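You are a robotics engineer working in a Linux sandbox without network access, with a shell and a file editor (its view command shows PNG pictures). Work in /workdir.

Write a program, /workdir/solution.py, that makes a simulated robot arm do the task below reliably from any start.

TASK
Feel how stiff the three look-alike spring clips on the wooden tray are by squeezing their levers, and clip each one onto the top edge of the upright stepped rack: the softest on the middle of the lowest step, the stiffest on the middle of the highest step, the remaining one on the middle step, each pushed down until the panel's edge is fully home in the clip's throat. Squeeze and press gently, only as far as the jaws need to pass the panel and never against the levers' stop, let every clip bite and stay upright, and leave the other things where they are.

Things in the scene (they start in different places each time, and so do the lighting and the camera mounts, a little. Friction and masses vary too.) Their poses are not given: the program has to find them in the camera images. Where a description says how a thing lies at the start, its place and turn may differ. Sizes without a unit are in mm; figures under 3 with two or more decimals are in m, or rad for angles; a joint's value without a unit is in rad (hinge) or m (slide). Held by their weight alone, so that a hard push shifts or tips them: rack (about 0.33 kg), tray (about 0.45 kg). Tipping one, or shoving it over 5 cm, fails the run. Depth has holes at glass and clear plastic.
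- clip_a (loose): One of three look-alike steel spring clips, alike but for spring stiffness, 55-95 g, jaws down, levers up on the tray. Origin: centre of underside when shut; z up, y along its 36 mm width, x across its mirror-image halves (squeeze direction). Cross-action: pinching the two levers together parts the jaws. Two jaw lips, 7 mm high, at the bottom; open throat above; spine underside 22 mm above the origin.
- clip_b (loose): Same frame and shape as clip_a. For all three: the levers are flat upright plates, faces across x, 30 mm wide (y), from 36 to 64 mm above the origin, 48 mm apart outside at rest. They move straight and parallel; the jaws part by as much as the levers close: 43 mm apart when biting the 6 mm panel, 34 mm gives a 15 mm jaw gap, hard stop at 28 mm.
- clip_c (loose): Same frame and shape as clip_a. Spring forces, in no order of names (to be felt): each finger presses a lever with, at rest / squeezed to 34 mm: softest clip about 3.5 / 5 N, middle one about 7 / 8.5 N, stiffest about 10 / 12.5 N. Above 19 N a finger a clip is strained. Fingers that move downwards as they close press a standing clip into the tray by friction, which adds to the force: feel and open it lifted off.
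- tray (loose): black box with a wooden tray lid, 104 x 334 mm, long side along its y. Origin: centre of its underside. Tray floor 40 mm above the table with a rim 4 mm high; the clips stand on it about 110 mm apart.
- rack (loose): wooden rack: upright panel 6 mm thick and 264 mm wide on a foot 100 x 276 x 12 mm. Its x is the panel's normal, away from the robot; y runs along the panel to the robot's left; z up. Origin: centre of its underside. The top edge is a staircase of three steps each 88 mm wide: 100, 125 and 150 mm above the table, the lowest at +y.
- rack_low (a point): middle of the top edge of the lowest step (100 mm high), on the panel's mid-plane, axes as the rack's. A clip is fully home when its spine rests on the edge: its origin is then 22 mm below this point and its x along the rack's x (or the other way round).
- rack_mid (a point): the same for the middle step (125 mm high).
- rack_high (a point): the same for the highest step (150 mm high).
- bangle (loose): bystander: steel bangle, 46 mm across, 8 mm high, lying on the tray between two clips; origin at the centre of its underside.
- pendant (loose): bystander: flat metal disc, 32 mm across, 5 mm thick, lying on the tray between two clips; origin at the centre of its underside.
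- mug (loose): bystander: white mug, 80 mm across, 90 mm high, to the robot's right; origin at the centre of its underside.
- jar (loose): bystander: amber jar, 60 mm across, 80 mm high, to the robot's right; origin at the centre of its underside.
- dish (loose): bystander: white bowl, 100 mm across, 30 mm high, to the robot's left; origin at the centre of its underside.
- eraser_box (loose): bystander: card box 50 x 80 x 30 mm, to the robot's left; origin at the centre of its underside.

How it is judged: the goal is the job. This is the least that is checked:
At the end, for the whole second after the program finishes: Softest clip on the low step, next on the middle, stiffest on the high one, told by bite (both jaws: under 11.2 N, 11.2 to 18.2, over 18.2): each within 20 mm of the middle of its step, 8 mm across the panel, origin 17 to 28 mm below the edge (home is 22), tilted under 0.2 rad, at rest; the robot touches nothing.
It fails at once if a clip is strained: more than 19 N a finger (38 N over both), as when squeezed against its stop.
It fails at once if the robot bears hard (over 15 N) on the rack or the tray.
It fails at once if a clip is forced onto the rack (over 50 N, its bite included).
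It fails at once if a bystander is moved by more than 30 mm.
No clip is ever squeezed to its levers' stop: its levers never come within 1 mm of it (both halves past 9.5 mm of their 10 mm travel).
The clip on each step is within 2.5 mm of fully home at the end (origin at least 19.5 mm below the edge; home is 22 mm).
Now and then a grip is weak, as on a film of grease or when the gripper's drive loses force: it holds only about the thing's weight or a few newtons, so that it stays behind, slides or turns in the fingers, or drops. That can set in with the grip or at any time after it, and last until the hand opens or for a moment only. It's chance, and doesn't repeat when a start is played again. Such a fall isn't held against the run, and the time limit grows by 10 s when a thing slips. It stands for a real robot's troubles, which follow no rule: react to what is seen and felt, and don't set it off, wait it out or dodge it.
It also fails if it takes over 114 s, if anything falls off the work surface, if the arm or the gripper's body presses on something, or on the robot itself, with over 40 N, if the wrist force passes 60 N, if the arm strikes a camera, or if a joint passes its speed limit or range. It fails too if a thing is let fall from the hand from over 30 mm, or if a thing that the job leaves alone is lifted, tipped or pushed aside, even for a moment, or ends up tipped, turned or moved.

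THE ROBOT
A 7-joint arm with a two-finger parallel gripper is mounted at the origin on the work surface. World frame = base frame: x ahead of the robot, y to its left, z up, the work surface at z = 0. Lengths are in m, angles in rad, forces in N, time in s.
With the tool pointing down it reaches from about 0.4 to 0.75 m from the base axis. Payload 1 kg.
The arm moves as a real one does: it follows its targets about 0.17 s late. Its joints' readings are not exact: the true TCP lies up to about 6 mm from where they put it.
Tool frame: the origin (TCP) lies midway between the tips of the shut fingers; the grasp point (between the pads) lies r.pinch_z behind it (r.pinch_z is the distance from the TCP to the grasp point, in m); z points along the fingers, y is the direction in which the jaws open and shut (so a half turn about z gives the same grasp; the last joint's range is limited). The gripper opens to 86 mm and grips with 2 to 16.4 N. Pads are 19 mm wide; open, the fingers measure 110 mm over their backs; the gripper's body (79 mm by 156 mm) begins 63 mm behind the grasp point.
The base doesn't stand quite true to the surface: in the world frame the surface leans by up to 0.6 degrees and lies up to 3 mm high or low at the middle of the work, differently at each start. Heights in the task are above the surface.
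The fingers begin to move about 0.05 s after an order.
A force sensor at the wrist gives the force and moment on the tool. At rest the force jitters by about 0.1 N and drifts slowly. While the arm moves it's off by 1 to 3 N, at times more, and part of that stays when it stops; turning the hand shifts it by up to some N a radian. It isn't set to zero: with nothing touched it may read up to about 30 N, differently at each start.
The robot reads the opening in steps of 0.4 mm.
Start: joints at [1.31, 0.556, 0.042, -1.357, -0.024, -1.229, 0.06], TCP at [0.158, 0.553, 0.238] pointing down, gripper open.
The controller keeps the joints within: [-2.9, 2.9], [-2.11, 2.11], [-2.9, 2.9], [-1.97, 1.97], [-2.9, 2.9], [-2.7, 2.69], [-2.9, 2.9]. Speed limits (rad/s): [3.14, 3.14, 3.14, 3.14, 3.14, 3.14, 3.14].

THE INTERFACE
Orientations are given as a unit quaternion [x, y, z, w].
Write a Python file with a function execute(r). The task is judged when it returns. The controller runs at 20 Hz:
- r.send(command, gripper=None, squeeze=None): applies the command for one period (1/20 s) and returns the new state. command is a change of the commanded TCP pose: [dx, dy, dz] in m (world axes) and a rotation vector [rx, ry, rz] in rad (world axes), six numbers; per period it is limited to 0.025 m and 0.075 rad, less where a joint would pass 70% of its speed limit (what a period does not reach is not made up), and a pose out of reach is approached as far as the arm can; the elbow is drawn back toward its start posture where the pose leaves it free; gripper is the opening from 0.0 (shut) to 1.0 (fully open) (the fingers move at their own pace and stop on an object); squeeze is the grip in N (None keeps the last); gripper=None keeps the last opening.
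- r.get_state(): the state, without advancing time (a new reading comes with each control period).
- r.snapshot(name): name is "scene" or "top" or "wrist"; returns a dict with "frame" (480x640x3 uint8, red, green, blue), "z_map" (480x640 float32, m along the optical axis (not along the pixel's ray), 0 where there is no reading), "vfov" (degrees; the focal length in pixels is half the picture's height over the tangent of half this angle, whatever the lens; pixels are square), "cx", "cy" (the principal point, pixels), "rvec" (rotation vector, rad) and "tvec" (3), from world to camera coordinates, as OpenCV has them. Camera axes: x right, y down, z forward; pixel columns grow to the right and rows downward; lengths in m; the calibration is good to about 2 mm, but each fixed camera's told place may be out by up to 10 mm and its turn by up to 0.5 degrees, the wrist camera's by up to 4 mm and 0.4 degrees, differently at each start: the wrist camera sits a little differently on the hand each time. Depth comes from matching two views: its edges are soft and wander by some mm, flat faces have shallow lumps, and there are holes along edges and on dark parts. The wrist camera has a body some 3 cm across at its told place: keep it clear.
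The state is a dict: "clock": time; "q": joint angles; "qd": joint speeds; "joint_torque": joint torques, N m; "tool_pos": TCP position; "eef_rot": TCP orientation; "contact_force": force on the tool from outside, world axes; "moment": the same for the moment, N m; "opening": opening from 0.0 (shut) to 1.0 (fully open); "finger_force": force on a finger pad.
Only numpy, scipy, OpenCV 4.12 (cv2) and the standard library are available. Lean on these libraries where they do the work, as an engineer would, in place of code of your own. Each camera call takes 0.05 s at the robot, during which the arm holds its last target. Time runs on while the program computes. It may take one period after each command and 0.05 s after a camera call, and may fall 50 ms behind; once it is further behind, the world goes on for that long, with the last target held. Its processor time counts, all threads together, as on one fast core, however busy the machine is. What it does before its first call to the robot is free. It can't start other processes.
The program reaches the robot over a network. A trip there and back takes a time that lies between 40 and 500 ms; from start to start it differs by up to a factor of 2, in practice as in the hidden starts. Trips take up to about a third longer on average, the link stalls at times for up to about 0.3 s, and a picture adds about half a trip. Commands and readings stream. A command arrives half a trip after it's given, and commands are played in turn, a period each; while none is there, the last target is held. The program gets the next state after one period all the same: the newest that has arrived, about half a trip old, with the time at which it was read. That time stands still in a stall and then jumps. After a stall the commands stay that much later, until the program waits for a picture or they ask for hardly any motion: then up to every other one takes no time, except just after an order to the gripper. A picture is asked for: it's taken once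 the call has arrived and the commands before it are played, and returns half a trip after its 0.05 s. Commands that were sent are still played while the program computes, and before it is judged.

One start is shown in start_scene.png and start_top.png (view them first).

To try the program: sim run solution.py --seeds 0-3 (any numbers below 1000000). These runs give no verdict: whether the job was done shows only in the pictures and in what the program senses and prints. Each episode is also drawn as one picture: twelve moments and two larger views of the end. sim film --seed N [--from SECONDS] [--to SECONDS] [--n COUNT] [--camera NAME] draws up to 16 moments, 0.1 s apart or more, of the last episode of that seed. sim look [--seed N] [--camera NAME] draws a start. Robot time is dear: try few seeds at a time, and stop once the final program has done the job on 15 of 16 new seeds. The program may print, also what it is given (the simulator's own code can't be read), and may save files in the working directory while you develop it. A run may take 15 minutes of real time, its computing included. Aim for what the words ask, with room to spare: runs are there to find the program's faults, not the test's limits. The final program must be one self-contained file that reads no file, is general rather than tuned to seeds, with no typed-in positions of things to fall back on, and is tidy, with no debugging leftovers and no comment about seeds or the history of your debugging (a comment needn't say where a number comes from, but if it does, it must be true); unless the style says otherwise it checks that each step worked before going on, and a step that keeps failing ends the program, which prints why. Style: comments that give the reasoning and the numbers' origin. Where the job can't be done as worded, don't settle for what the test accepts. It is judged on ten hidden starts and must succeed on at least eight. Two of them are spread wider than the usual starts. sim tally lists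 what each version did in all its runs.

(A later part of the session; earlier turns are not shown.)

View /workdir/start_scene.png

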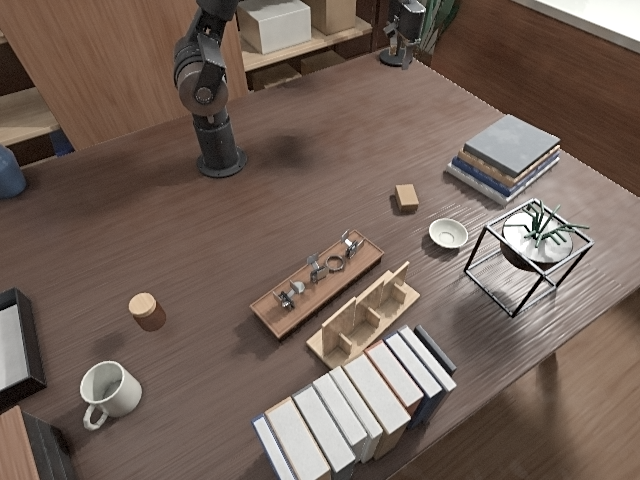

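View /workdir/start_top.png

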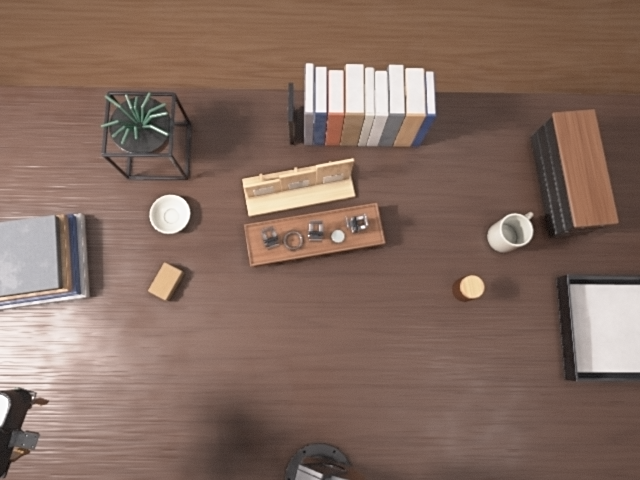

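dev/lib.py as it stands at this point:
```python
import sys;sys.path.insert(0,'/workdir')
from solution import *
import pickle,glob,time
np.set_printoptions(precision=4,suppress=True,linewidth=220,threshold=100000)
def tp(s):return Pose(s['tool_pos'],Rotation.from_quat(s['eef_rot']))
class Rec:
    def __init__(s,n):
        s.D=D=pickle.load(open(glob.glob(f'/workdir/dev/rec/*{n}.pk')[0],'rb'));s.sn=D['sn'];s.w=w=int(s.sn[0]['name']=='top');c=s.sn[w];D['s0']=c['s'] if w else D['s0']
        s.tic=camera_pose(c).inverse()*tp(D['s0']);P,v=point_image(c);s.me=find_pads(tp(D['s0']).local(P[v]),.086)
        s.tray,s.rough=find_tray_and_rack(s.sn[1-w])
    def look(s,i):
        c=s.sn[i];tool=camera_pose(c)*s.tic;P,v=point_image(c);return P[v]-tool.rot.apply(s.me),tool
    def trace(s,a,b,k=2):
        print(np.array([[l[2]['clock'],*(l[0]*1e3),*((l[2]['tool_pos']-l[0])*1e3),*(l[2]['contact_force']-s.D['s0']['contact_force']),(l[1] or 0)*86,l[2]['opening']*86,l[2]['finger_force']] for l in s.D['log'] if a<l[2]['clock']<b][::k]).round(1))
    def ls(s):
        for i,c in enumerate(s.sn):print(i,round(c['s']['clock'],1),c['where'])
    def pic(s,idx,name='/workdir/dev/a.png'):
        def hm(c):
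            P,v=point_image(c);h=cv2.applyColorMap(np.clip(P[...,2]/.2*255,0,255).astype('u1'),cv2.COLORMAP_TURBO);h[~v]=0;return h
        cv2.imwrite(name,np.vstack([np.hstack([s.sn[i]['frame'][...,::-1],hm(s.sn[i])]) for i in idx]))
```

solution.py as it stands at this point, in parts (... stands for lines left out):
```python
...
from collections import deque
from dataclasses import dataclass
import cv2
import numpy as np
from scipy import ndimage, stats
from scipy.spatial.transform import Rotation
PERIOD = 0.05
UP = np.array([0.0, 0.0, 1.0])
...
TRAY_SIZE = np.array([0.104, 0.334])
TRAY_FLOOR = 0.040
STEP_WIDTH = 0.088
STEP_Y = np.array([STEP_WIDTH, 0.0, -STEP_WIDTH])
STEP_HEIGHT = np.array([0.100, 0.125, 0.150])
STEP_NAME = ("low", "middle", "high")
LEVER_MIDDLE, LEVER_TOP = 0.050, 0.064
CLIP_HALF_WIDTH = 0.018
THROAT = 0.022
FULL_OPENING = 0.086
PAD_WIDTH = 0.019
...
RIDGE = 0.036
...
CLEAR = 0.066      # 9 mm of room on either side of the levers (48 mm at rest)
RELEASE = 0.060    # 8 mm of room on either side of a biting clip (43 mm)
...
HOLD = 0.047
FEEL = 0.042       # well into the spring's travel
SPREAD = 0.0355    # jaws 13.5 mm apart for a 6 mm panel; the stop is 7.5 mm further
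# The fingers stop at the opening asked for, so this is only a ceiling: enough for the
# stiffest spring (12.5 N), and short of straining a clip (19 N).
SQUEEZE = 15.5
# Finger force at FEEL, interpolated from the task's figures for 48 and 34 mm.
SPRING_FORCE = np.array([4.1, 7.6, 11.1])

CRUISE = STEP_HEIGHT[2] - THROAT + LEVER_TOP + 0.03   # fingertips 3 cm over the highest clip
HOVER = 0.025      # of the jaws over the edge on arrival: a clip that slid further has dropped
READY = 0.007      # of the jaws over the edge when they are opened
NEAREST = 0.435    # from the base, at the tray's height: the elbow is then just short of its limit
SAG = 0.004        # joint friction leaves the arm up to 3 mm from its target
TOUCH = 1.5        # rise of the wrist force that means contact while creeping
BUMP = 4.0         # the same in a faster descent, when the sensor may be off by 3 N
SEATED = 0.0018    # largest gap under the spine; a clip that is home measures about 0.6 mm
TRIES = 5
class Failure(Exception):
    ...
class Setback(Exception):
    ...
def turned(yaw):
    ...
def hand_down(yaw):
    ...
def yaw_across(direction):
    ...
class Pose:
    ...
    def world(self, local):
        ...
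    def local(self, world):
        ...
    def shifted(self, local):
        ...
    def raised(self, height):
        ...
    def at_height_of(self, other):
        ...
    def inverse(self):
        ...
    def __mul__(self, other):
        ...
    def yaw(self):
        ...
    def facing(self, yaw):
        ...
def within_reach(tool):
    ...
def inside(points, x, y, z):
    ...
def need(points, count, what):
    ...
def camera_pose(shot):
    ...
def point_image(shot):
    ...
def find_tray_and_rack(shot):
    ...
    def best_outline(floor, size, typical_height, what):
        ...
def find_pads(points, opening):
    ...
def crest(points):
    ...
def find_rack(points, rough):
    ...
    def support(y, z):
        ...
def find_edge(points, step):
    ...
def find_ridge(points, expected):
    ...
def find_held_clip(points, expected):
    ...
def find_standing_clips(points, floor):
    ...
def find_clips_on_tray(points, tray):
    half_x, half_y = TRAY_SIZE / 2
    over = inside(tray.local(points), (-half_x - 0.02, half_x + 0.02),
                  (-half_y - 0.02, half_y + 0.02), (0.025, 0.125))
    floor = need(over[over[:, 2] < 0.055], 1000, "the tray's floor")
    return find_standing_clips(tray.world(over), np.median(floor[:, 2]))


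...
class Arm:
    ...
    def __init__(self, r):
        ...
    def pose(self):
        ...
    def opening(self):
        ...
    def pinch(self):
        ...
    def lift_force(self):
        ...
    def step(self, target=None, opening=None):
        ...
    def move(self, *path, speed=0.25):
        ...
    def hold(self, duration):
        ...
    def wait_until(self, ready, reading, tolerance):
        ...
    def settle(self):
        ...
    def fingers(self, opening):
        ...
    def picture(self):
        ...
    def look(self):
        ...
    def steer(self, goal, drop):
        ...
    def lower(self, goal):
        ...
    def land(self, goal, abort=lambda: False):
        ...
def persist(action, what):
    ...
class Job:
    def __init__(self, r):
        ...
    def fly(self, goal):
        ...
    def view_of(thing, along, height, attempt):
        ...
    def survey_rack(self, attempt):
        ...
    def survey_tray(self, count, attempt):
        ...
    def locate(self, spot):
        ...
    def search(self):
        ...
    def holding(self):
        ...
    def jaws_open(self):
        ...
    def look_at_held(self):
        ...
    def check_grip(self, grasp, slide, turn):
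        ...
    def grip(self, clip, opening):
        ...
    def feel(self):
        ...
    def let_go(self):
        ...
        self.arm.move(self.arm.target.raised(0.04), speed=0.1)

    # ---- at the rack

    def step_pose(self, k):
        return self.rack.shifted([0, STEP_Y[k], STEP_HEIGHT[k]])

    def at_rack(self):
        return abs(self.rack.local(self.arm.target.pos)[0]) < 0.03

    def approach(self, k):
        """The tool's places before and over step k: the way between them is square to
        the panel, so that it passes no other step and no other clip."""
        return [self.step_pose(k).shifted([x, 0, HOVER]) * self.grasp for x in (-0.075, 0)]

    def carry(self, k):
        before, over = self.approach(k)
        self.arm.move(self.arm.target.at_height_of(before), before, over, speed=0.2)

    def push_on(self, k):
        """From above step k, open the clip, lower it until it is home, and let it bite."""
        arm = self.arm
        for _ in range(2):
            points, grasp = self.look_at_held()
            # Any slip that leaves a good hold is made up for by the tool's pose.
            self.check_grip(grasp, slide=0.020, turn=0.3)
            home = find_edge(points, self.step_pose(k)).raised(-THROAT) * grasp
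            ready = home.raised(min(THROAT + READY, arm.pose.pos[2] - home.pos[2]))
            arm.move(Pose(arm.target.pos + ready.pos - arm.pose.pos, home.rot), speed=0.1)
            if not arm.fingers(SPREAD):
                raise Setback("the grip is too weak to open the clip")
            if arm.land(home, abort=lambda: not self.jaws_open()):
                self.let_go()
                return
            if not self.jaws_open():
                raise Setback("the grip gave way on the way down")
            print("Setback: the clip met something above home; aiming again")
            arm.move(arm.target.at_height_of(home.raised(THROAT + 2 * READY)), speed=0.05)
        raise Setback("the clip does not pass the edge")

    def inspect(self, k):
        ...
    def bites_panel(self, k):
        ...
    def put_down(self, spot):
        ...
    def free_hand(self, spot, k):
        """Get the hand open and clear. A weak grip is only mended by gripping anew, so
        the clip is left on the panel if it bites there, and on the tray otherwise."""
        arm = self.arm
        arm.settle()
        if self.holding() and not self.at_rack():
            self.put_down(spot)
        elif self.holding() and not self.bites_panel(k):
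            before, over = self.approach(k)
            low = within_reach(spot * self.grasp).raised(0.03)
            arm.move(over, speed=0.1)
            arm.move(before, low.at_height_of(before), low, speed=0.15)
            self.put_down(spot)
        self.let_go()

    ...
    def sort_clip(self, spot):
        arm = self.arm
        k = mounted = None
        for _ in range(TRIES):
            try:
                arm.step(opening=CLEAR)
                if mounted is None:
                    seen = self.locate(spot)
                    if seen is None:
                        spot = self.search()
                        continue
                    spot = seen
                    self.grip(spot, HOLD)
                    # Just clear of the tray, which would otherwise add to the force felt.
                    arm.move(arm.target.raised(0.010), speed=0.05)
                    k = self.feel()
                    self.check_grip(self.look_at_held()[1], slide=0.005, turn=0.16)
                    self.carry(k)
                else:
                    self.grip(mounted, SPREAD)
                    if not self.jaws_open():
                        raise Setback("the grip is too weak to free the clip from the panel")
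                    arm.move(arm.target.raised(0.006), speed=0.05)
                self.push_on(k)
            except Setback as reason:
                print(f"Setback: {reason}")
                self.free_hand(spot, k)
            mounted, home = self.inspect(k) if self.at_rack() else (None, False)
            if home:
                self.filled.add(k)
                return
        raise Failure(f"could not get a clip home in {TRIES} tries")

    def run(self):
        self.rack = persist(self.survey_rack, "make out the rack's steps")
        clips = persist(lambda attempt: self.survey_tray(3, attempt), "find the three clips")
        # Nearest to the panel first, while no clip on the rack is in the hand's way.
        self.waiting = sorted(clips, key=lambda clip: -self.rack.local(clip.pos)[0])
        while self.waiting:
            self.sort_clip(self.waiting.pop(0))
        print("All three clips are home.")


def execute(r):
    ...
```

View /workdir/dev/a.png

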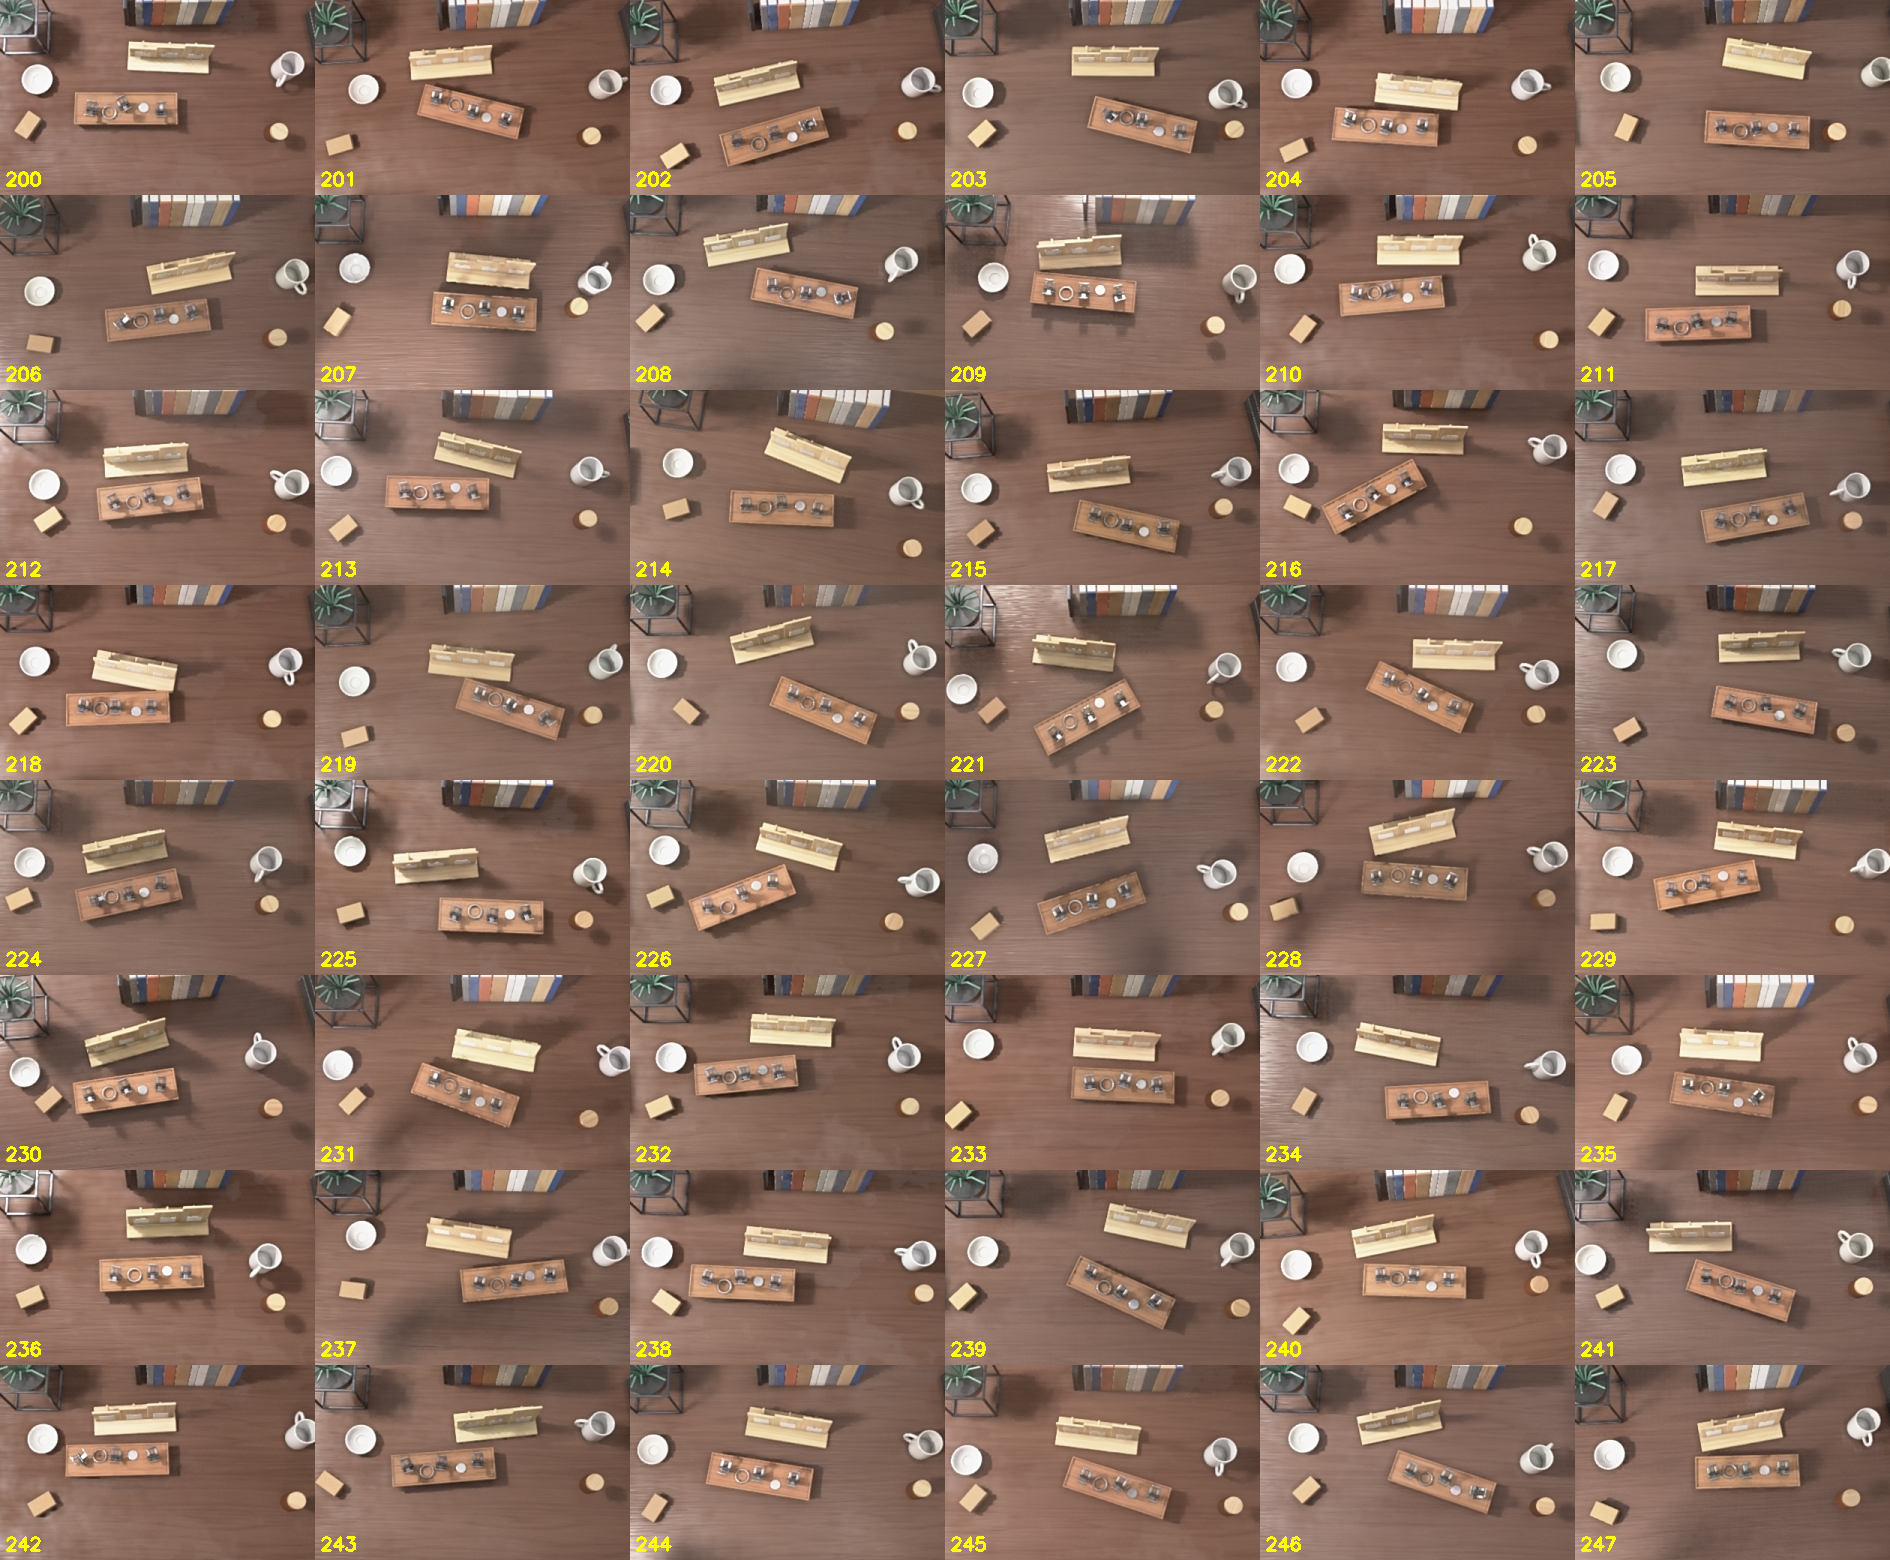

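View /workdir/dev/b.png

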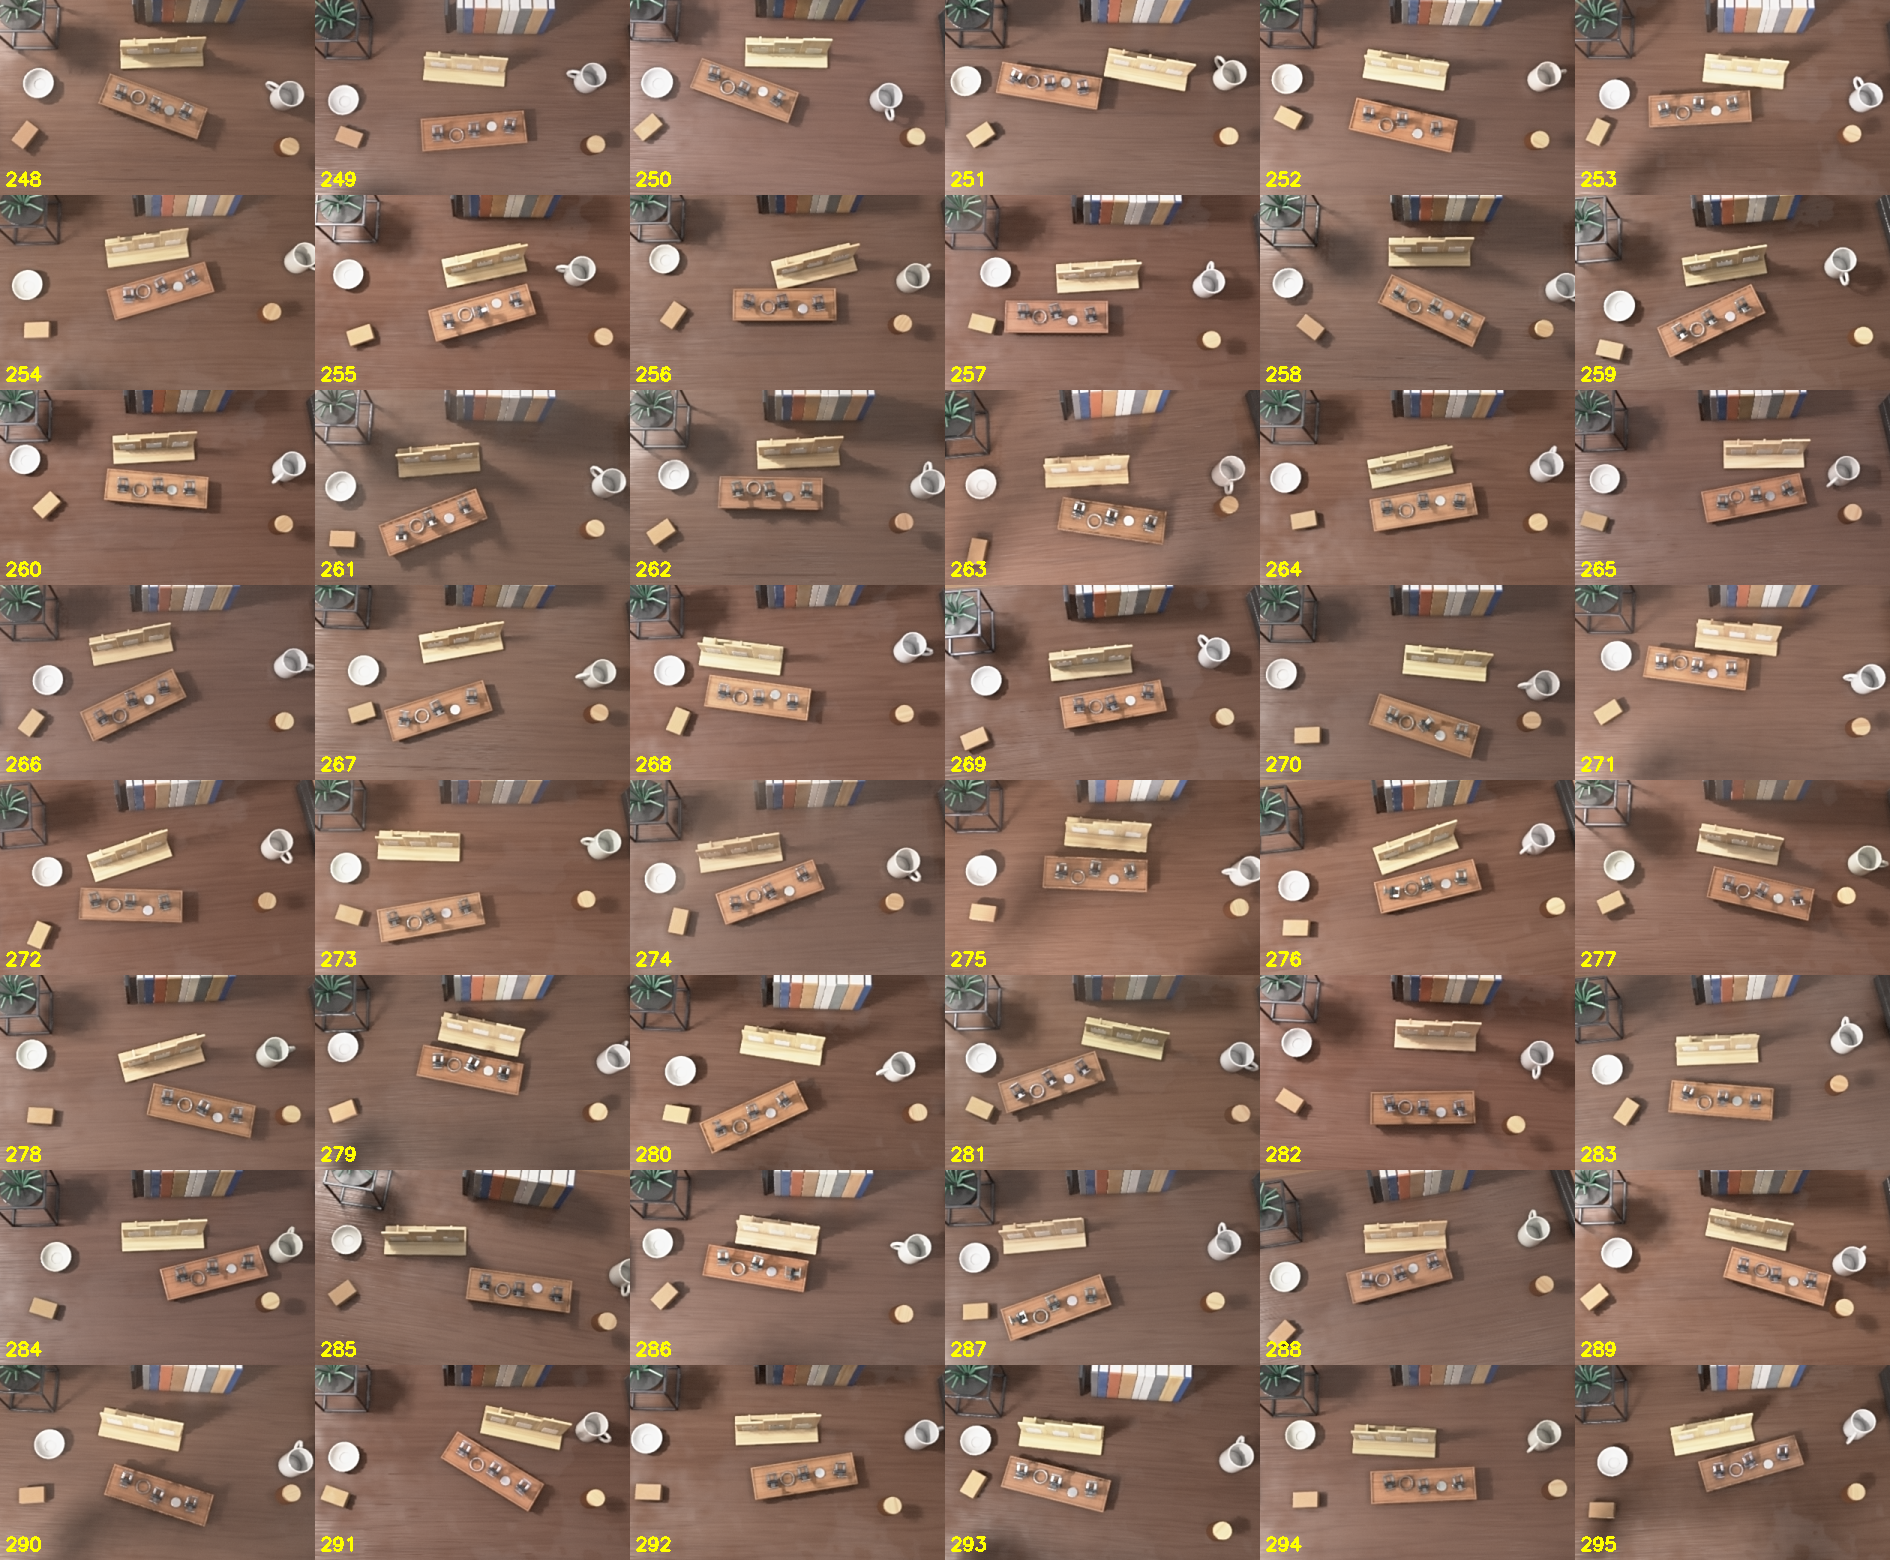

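```bash
cd /workdir; mkdir -p dev/top; cat > dev/p4.py <<'E'
import pickle,time
def execute(r):
    pickle.dump(r.snapshot('top'),open('/workdir/dev/top/new.pk','wb'))
E
for s in 251 284 289 257 281 291 279 286 115; do sim run dev/p4.py --seeds $s >/dev/null; mv dev/top/new.pk dev/top/$s.pk; done
cd dev; cat > vt.py <<'E'
from lib import *
T=[]
for f in sorted(glob.glob('top/*.pk')):
    c=pickle.load(open(f,'rb'));P,v=point_image(c);h=cv2.applyColorMap(np.clip((P[...,2]+.01)/.17*255,0,255).astype('u1'),cv2.COLORMAP_TURBO);h[~v]=0
    try:
        t0=time.time();t,r=find_tray_and_rack(c);print(f,t.pos,t.yaw,r.pos,r.yaw,time.time()-t0)
        for p,(a,b,z) in((t,(.052,.167,.04)),(r,(.003,.132,.1))):
            q=camera_pose(c).local(p.world([[a,b,z],[a,-b,z],[-a,-b,z],[-a,b,z]]));fo=240/np.tan(np.radians(c['vfov']/2))
            cv2.polylines(h,[(q[:,:2]/q[:,2:]*fo+[c['cx'],c['cy']]).round().astype('i4')],True,(255,255,255))
    except Setback as e:print(f,e)
    w=cv2.resize(h[110:370,120:540],None,fx=1.5,fy=1.5);cv2.putText(w,f,(5,380),0,.6,(0,255,255),2);T.append(w)
cv2.imwrite('a.png',np.vstack([np.hstack(T[i:i+3]) for i in(0,3,6)]))
E
python3 vt.py
```

View /workdir/dev/a.png

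```text
top/115.pk [0.5805 0.1354 0.    ] 0.3059379872053638 [ 0.4921 -0.1349  0.    ] -0.02873244552670129 0.03011322021484375
top/251.pk [0.5869 0.1848 0.    ] -0.15666724218469086 [ 0.666  -0.1407  0.    ] -0.1809174544387344 0.02651524543762207
top/257.pk [0.4808 0.1334 0.    ] 0.02800379633007743 [ 0.629  -0.0065  0.    ] 0.12626153254509265 0.02668905258178711
top/279.pk [0.5719 0.0051 0.    ] -0.24589299239837858 [ 0.7048 -0.0356  0.    ] -0.2177617554877627 0.02798008918762207
top/281.pk [0.5246 0.1639 0.    ] 0.3024440197237208 [ 0.6817 -0.0854  0.    ] -0.20584677277074803 0.02497696876525879
top/284.pk [ 0.5371 -0.1869  0.    ] 0.2094480489995647 [ 0.6816 -0.0267  0.    ] 0.10074214093930145 0.02696394920349121
top/286.pk [0.5546 0.1002 0.    ] -0.14277779183549155 [0.6851 0.0306 0.    ] -0.04845861287897279 0.027218103408813477
top/289.pk [ 0.5138 -0.1639  0.    ] -0.30593742128363205 [ 0.6949 -0.08    0.    ] -0.20243885868182818 0.027225017547607422
top/291.pk [ 0.512 -0.09   0.   ] -0.5518680308324082 [ 0.6716 -0.202   0.    ] -0.16449413947037916 0.025678157806396484
```

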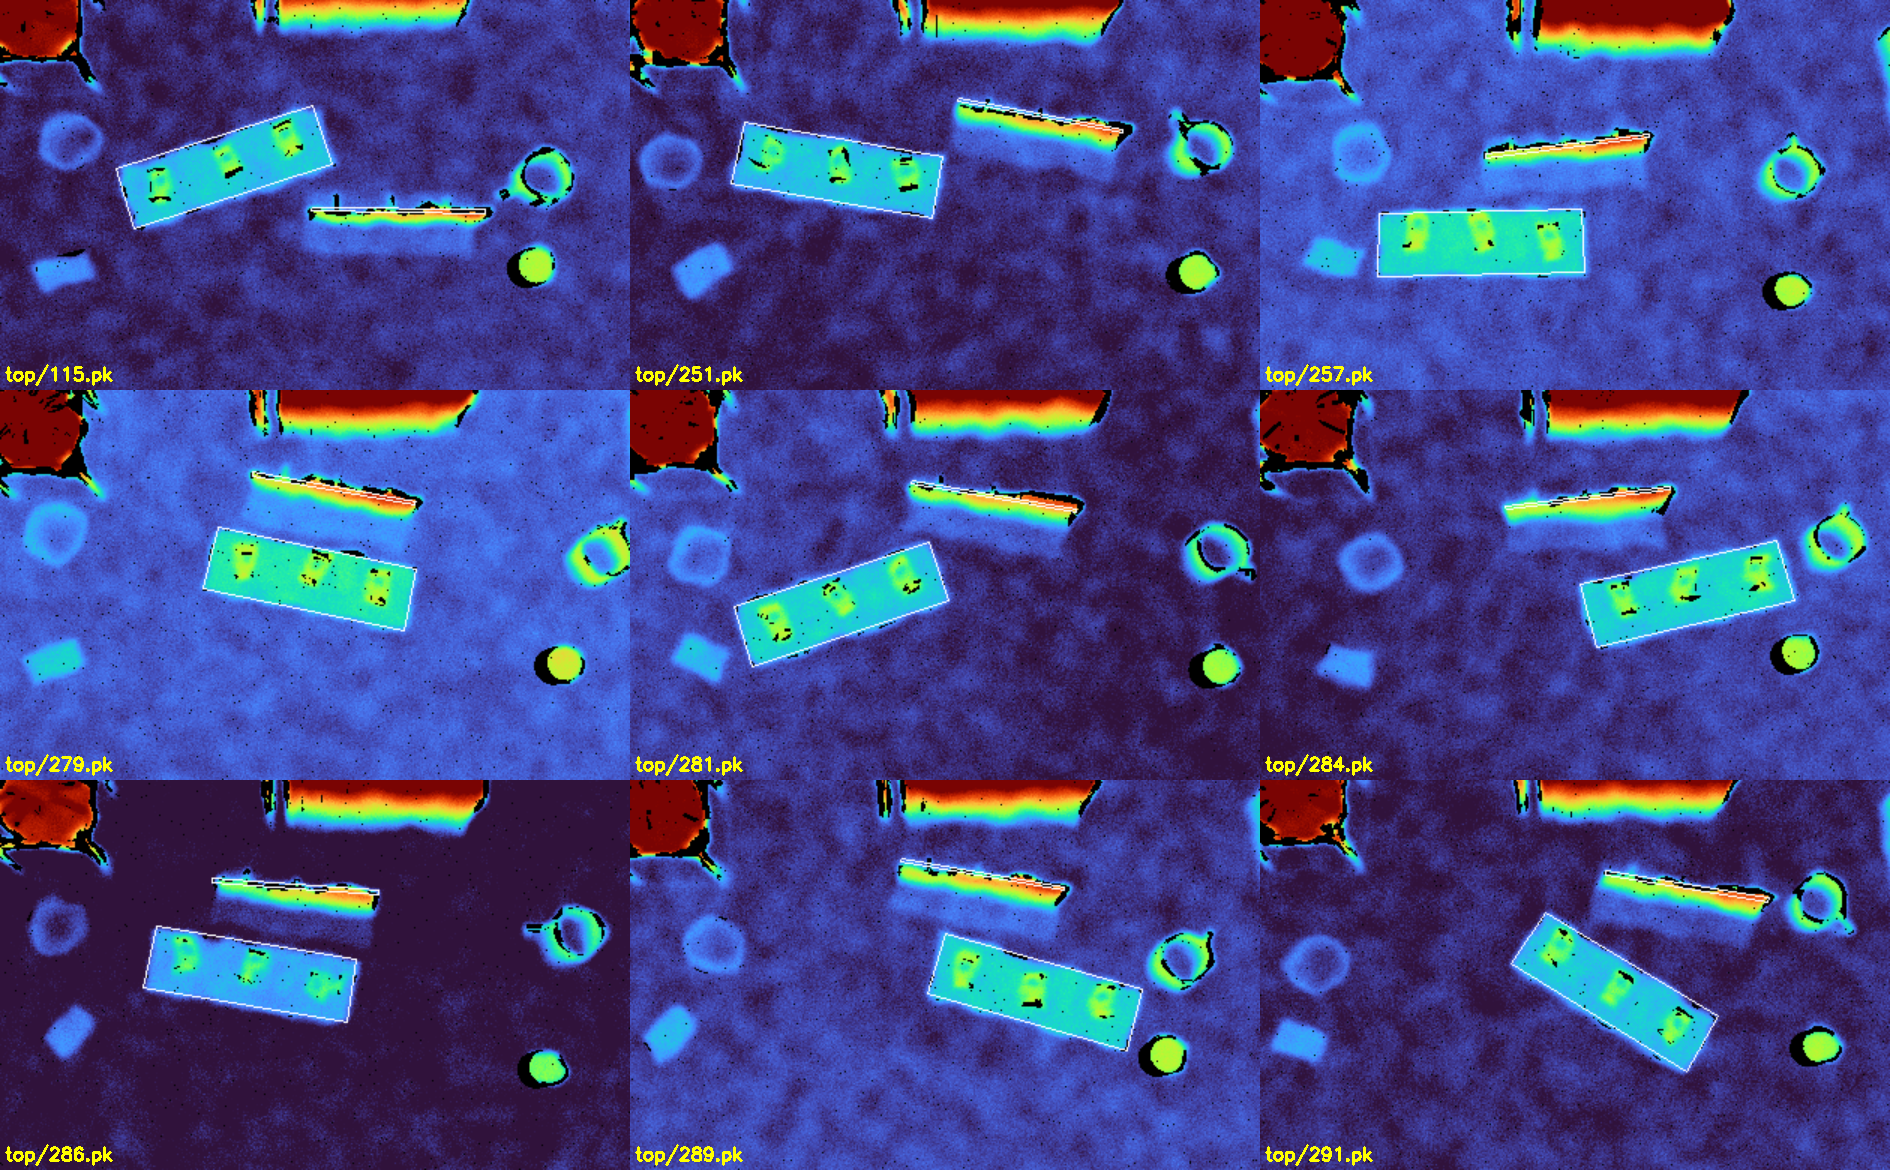

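```bash
cd /workdir; python3 - <<'E'
s=open('solution.py').read()
def rep(a,b):
    global s
    assert s.count(a)==1,a
    s=s.replace(a,b)
i=s.index("    def at_rack");j=s.index("    def push_on")
s=s[:i]+'''    def at_rack(self):
        across, along, _ = self.rack.local(self.arm.target.pos)
        return abs(across) < 0.03 and abs(along) < 1.5 * STEP_WIDTH

    def approach(self, spot, k):
        """The tool's last two places on the way from `spot` to step k. From the front the
        clip comes in low and square to the panel, passing no other step or clip; from
        anywhere else it travels over the top of them all."""
        step, front = self.step_pose(k), -0.075
        in_front = self.rack.local(spot.pos)[0] < front
        before = step.shifted([front, 0, HOVER] if in_front else [0, 0, CRUISE - STEP_HEIGHT[k]])
        return before * self.grasp, step.raised(HOVER) * self.grasp

    def carry(self, spot, k):
        before, over = self.approach(spot, k)
        self.arm.move(self.arm.target.at_height_of(before), before, over, speed=0.2)

'''+s[j:]
rep("before, over = self.approach(k)","before, over = self.approach(spot, k)")
rep("self.carry(k)","self.carry(spot, k)")
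rep('''        # Nearest to the panel first, while no clip on the rack is in the hand's way.
        self.waiting = sorted(clips, key=lambda clip: -self.rack.local(clip.pos)[0])
''','''        # Clips on the two upper steps reach as high as the hand's body does during a pick.
        # So the clips nearest to those steps go first, while the steps are still bare.
        upper = np.array([self.step_pose(k).pos[:2] for k in (1, 2)])
        self.waiting = sorted(clips, key=lambda clip: np.linalg.norm(upper - clip.pos[:2], axis=1).min())
''')
rep('''    return find_standing_clips(tray.world(over), np.median(floor[:, 2]))
''','''    # The margin allows for the tray's rough pose, but may take in a neighbouring thing.
    return [clip for clip in find_standing_clips(tray.world(over), np.median(floor[:, 2]))
            if np.all(abs(tray.local(clip.pos)[:2]) < TRAY_SIZE / 2)]
''')
rep("# fingertips 3 cm over the highest clip","# 3 cm over a clip on the high step")
open('solution.py','w').write(s)
E
for s in 279 251 115 284; do sim run solution.py --seeds $s | grep -v Felt; done; sim tally | tail -1
```

```text
seed 279: ran (54.03 s, 0.2 s of it while the program computed)
  peaks (forces smoothed over 0.04 s; joint_speed as a share of its limit): {'wrist_N': 5.78, 'joint_speed': 0.32}
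  printed:
    On the high step: 0.7 mm above home, 0.6 mm along, 0.3 mm across, tilted 0.02 rad
    On the middle step: 0.4 mm above home, -0.2 mm along, 0.8 mm across, tilted 0.03 rad
    On the low step: 0.8 mm above home, 0.0 mm along, 0.5 mm across, tilted 0.01 rad
    All three clips are home.
seed 279 drawn, picture: /workdir/pics/film_52_279.png
1 run
seed 251: ran (64.76 s, 0.1 s of it while the program computed)
  peaks (forces smoothed over 0.04 s; joint_speed as a share of its limit): {'wrist_N': 7.17, 'joint_speed': 0.28}
  printed:
    On the low step: 0.8 mm above home, 0.4 mm along, 0.1 mm across, tilted 0.00 rad
    On the middle step: 0.8 mm above home, 0.5 mm along, 0.4 mm across, tilted 0.01 rad
    On the high step: 0.8 mm above home, 0.1 mm along, -0.0 mm across, tilted 0.00 rad
    All three clips are home.
seed 251 drawn, picture: /workdir/pics/film_53_251.png
1 run
seed 115: ran (61.11 s, 0.31 s of it while the program computed)
  peaks (forces smoothed over 0.04 s; joint_speed as a share of its limit): {'wrist_N': 8.11, 'joint_speed': 0.23}
  printed:
    On the low step: 0.6 mm above home, -0.3 mm along, 0.4 mm across, tilted 0.00 rad
    On the high step: 0.6 mm above home, -0.7 mm along, 0.0 mm across, tilted 0.00 rad
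    On the middle step: 0.7 mm above home, -0.3 mm along, 0.4 mm across, tilted 0.00 rad
    All three clips are home.
seed 115 drawn, picture: /workdir/pics/film_54_115.png
1 run
seed 284: ran (60.93 s, 0.15 s of it while the program computed)
  peaks (forces smoothed over 0.04 s; joint_speed as a share of its limit): {'wrist_N': 6.9, 'joint_speed': 0.3}
  printed:
    On the high step: 0.9 mm above home, -1.9 mm along, 0.0 mm across, tilted 0.01 rad
    On the middle step: 0.8 mm above home, -0.3 mm along, -0.3 mm across, tilted 0.00 rad
    On the low step: 1.0 mm above home, -1.4 mm along, 0.5 mm across, tilted 0.01 rad
    All three clips are home.
seed 284 drawn, picture: /workdir/pics/film_55_284.png
1 run
version 15, solution.py as it stands: 4 runs, on seeds 115,251,279,284; peak wrist force 8 N, highest fall 0 mm, largest shift of a thing to be left alone 0 mm
```

```bash
cd /workdir; sim run solution.py --seeds 500-515 > dev/final.txt; grep -E "^seed.*(ran|stopped)|peaks|Setback|Stopped|All three|Error" dev/final.txt | sed 's/peaks.*limit)://' | paste - - - ; grep -oE "Felt [0-9.]+ N.*" dev/final.txt | sort | uniq -c; grep "On the" dev/final.txt | awk '{g=$5;a=($9<0?-$9:$9);c=($12<0?-$12:$12);t=$16; if(g>G)G=g;if(a>A)A=a;if(c>C)C=c;if(t>T)T=t;n++}END{print n,G,A,C,T}'; sim tally | tail -1
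python3 - <<'E'
import cv2,glob,numpy as np
W=[]
for s in range(500,516):
    im=cv2.imread(glob.glob(f'pics/film_*_{s}.png')[0]);w=cv2.resize(im[675:,:600],(440,330),interpolation=cv2.INTER_AREA);cv2.putText(w,str(s),(5,35),0,.7,(0,0,255),2);W.append(w)
cv2.imwrite('dev/a.png',np.vstack([np.hstack(W[i:i+4]) for i in range(0,16,4)]))
E
```

View /workdir/dev/a.png

```text
seed 500: ran (65.15 s, 0.15 s of it while the program computed)	   {'wrist_N': 7.47, 'joint_speed': 0.33}	    All three clips are home.
seed 501: ran (58.65 s, 0.15 s of it while the program computed)	   {'wrist_N': 6.45, 'joint_speed': 0.32}	    All three clips are home.
seed 502: ran (63.21 s, 0.05 s of it while the program computed)	   {'wrist_N': 7.57, 'joint_speed': 0.34}	    All three clips are home.
seed 503: ran (61.33 s, 0.11 s of it while the program computed)	   {'wrist_N': 7.19, 'joint_speed': 0.32}	    All three clips are home.
seed 504: ran (61.62 s)	   {'wrist_N': 6.83, 'joint_speed': 0.35}	    All three clips are home.
seed 505: ran (61.66 s, 0.05 s of it while the program computed)	   {'wrist_N': 5.93, 'joint_speed': 0.33}	    All three clips are home.
seed 506: ran (57.68 s, 0.05 s of it while the program computed)	   {'wrist_N': 7.98, 'joint_speed': 0.27}	    All three clips are home.
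seed 507: ran (64.54 s, 0.15 s of it while the program computed)	   {'wrist_N': 5.14, 'joint_speed': 0.32}	    All three clips are home.
seed 508: ran (58.98 s, 0.15 s of it while the program computed)	   {'wrist_N': 7.35, 'joint_speed': 0.27}	    All three clips are home.
seed 509: ran (61.18 s)	   {'wrist_N': 6.61, 'joint_speed': 0.28}	    All three clips are home.
seed 510: ran (60.57 s)	   {'wrist_N': 7.68, 'joint_speed': 0.28}	    All three clips are home.
seed 511: ran (62.84 s, 0.15 s of it while the program computed)	   {'wrist_N': 8.52, 'joint_speed': 0.32}	    All three clips are home.
seed 512: ran (65.48 s, 0.05 s of it while the program computed)	   {'wrist_N': 6.62, 'joint_speed': 0.26}	    All three clips are home.
seed 513: ran (55.78 s, 0.05 s of it while the program computed)	   {'wrist_N': 5.91, 'joint_speed': 0.31}	    All three clips are home.
seed 514: ran (63.33 s, 0.2 s of it while the program computed)	   {'wrist_N': 7.23, 'joint_speed': 0.35}	    All three clips are home.
seed 515: ran (61.22 s)	   {'wrist_N': 7.11, 'joint_speed': 0.35}	    All three clips are home.
      1 Felt 10.8 N at 42.2 mm: for the high step
     15 Felt 10.9 N at 42.2 mm: for the high step
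     15 Felt 4.0 N at 42.2 mm: for the low step
      1 Felt 4.1 N at 42.2 mm: for the low step
     15 Felt 7.5 N at 42.2 mm: for the middle step
      1 Felt 7.6 N at 42.2 mm: for the middle step
48 1.2 1.7 0.9 0.03
version 15, solution.py as it stands: 20 runs, on seeds 115,251,279,284,500-515; peak wrist force 8 N, highest fall 0 mm, largest shift of a thing to be left alone 0 mm
```

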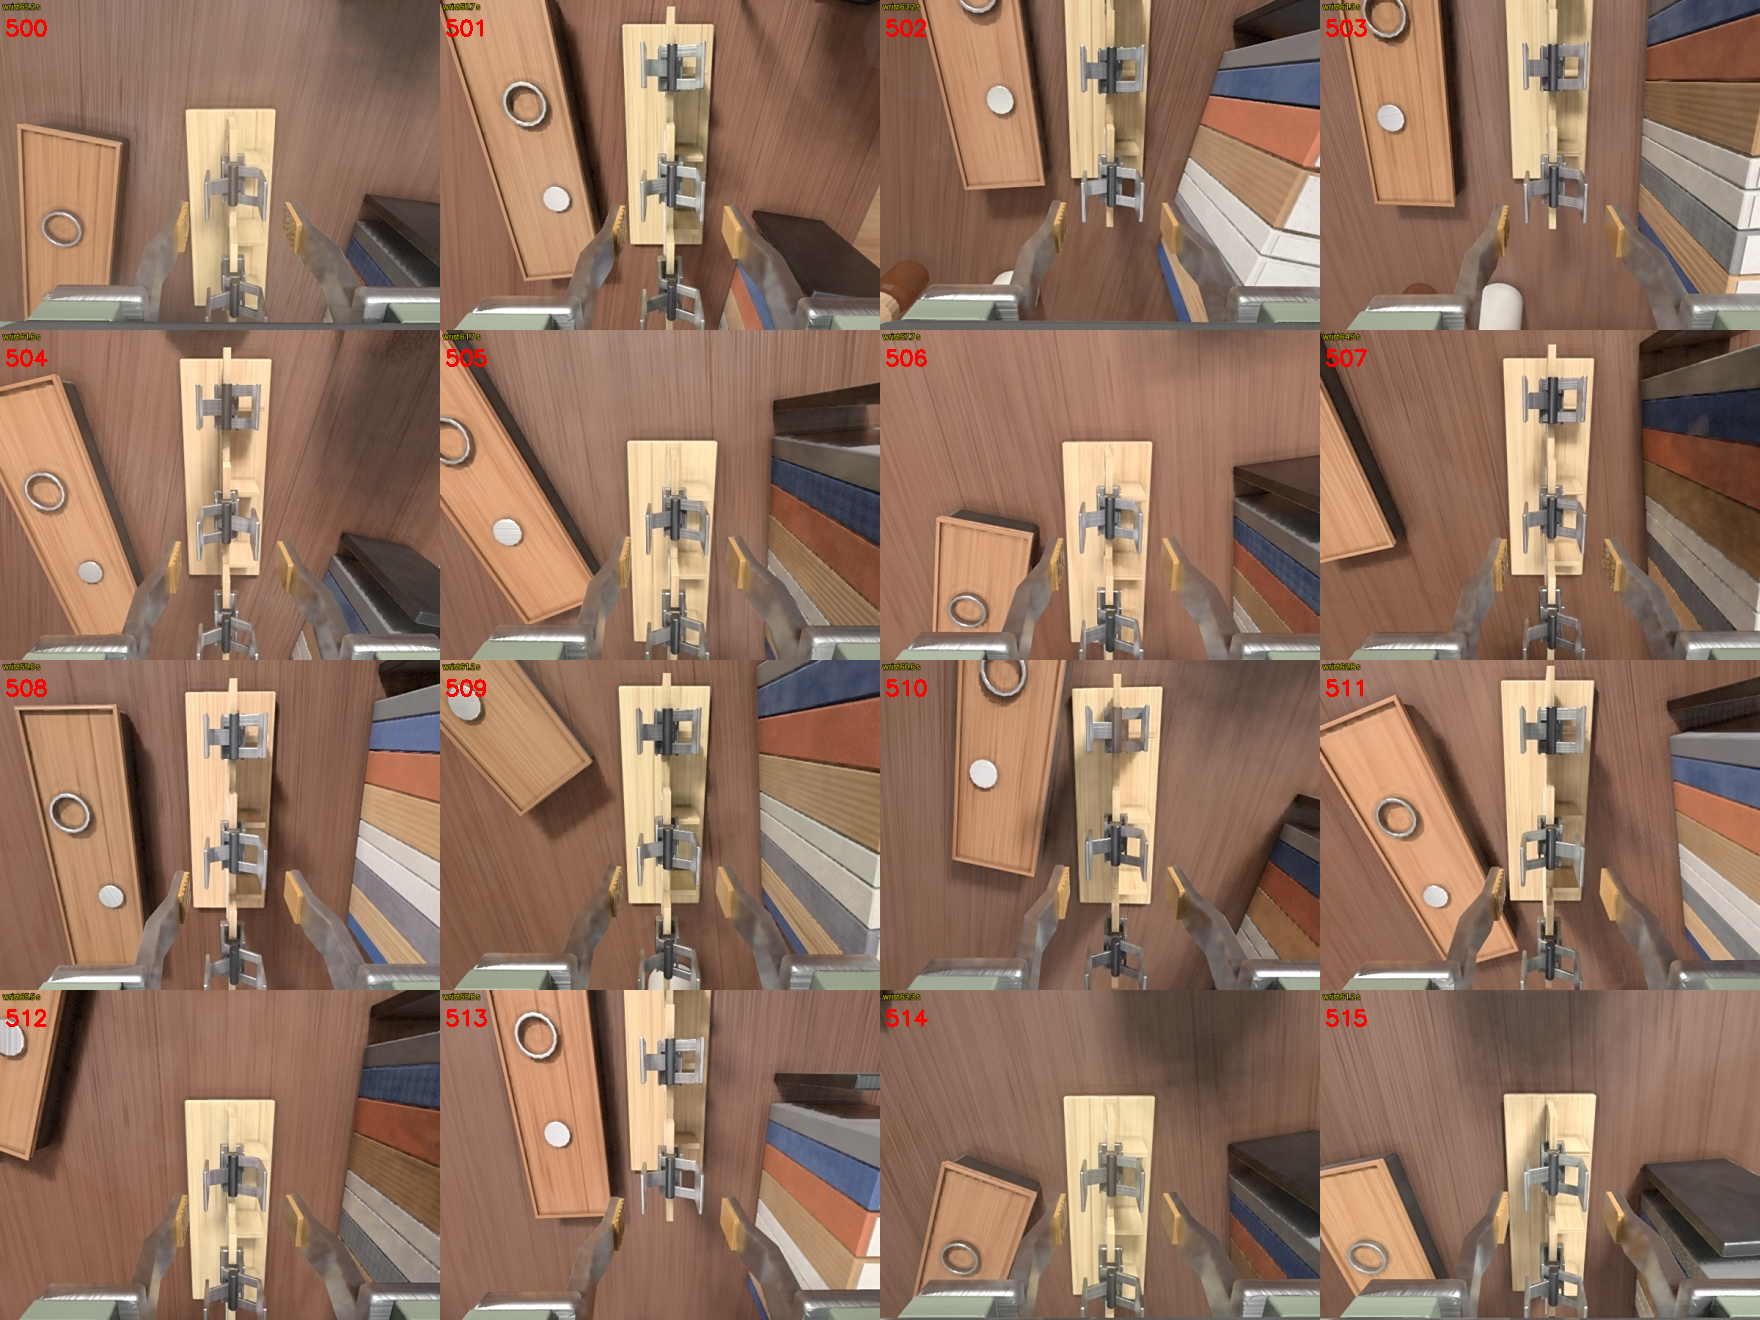

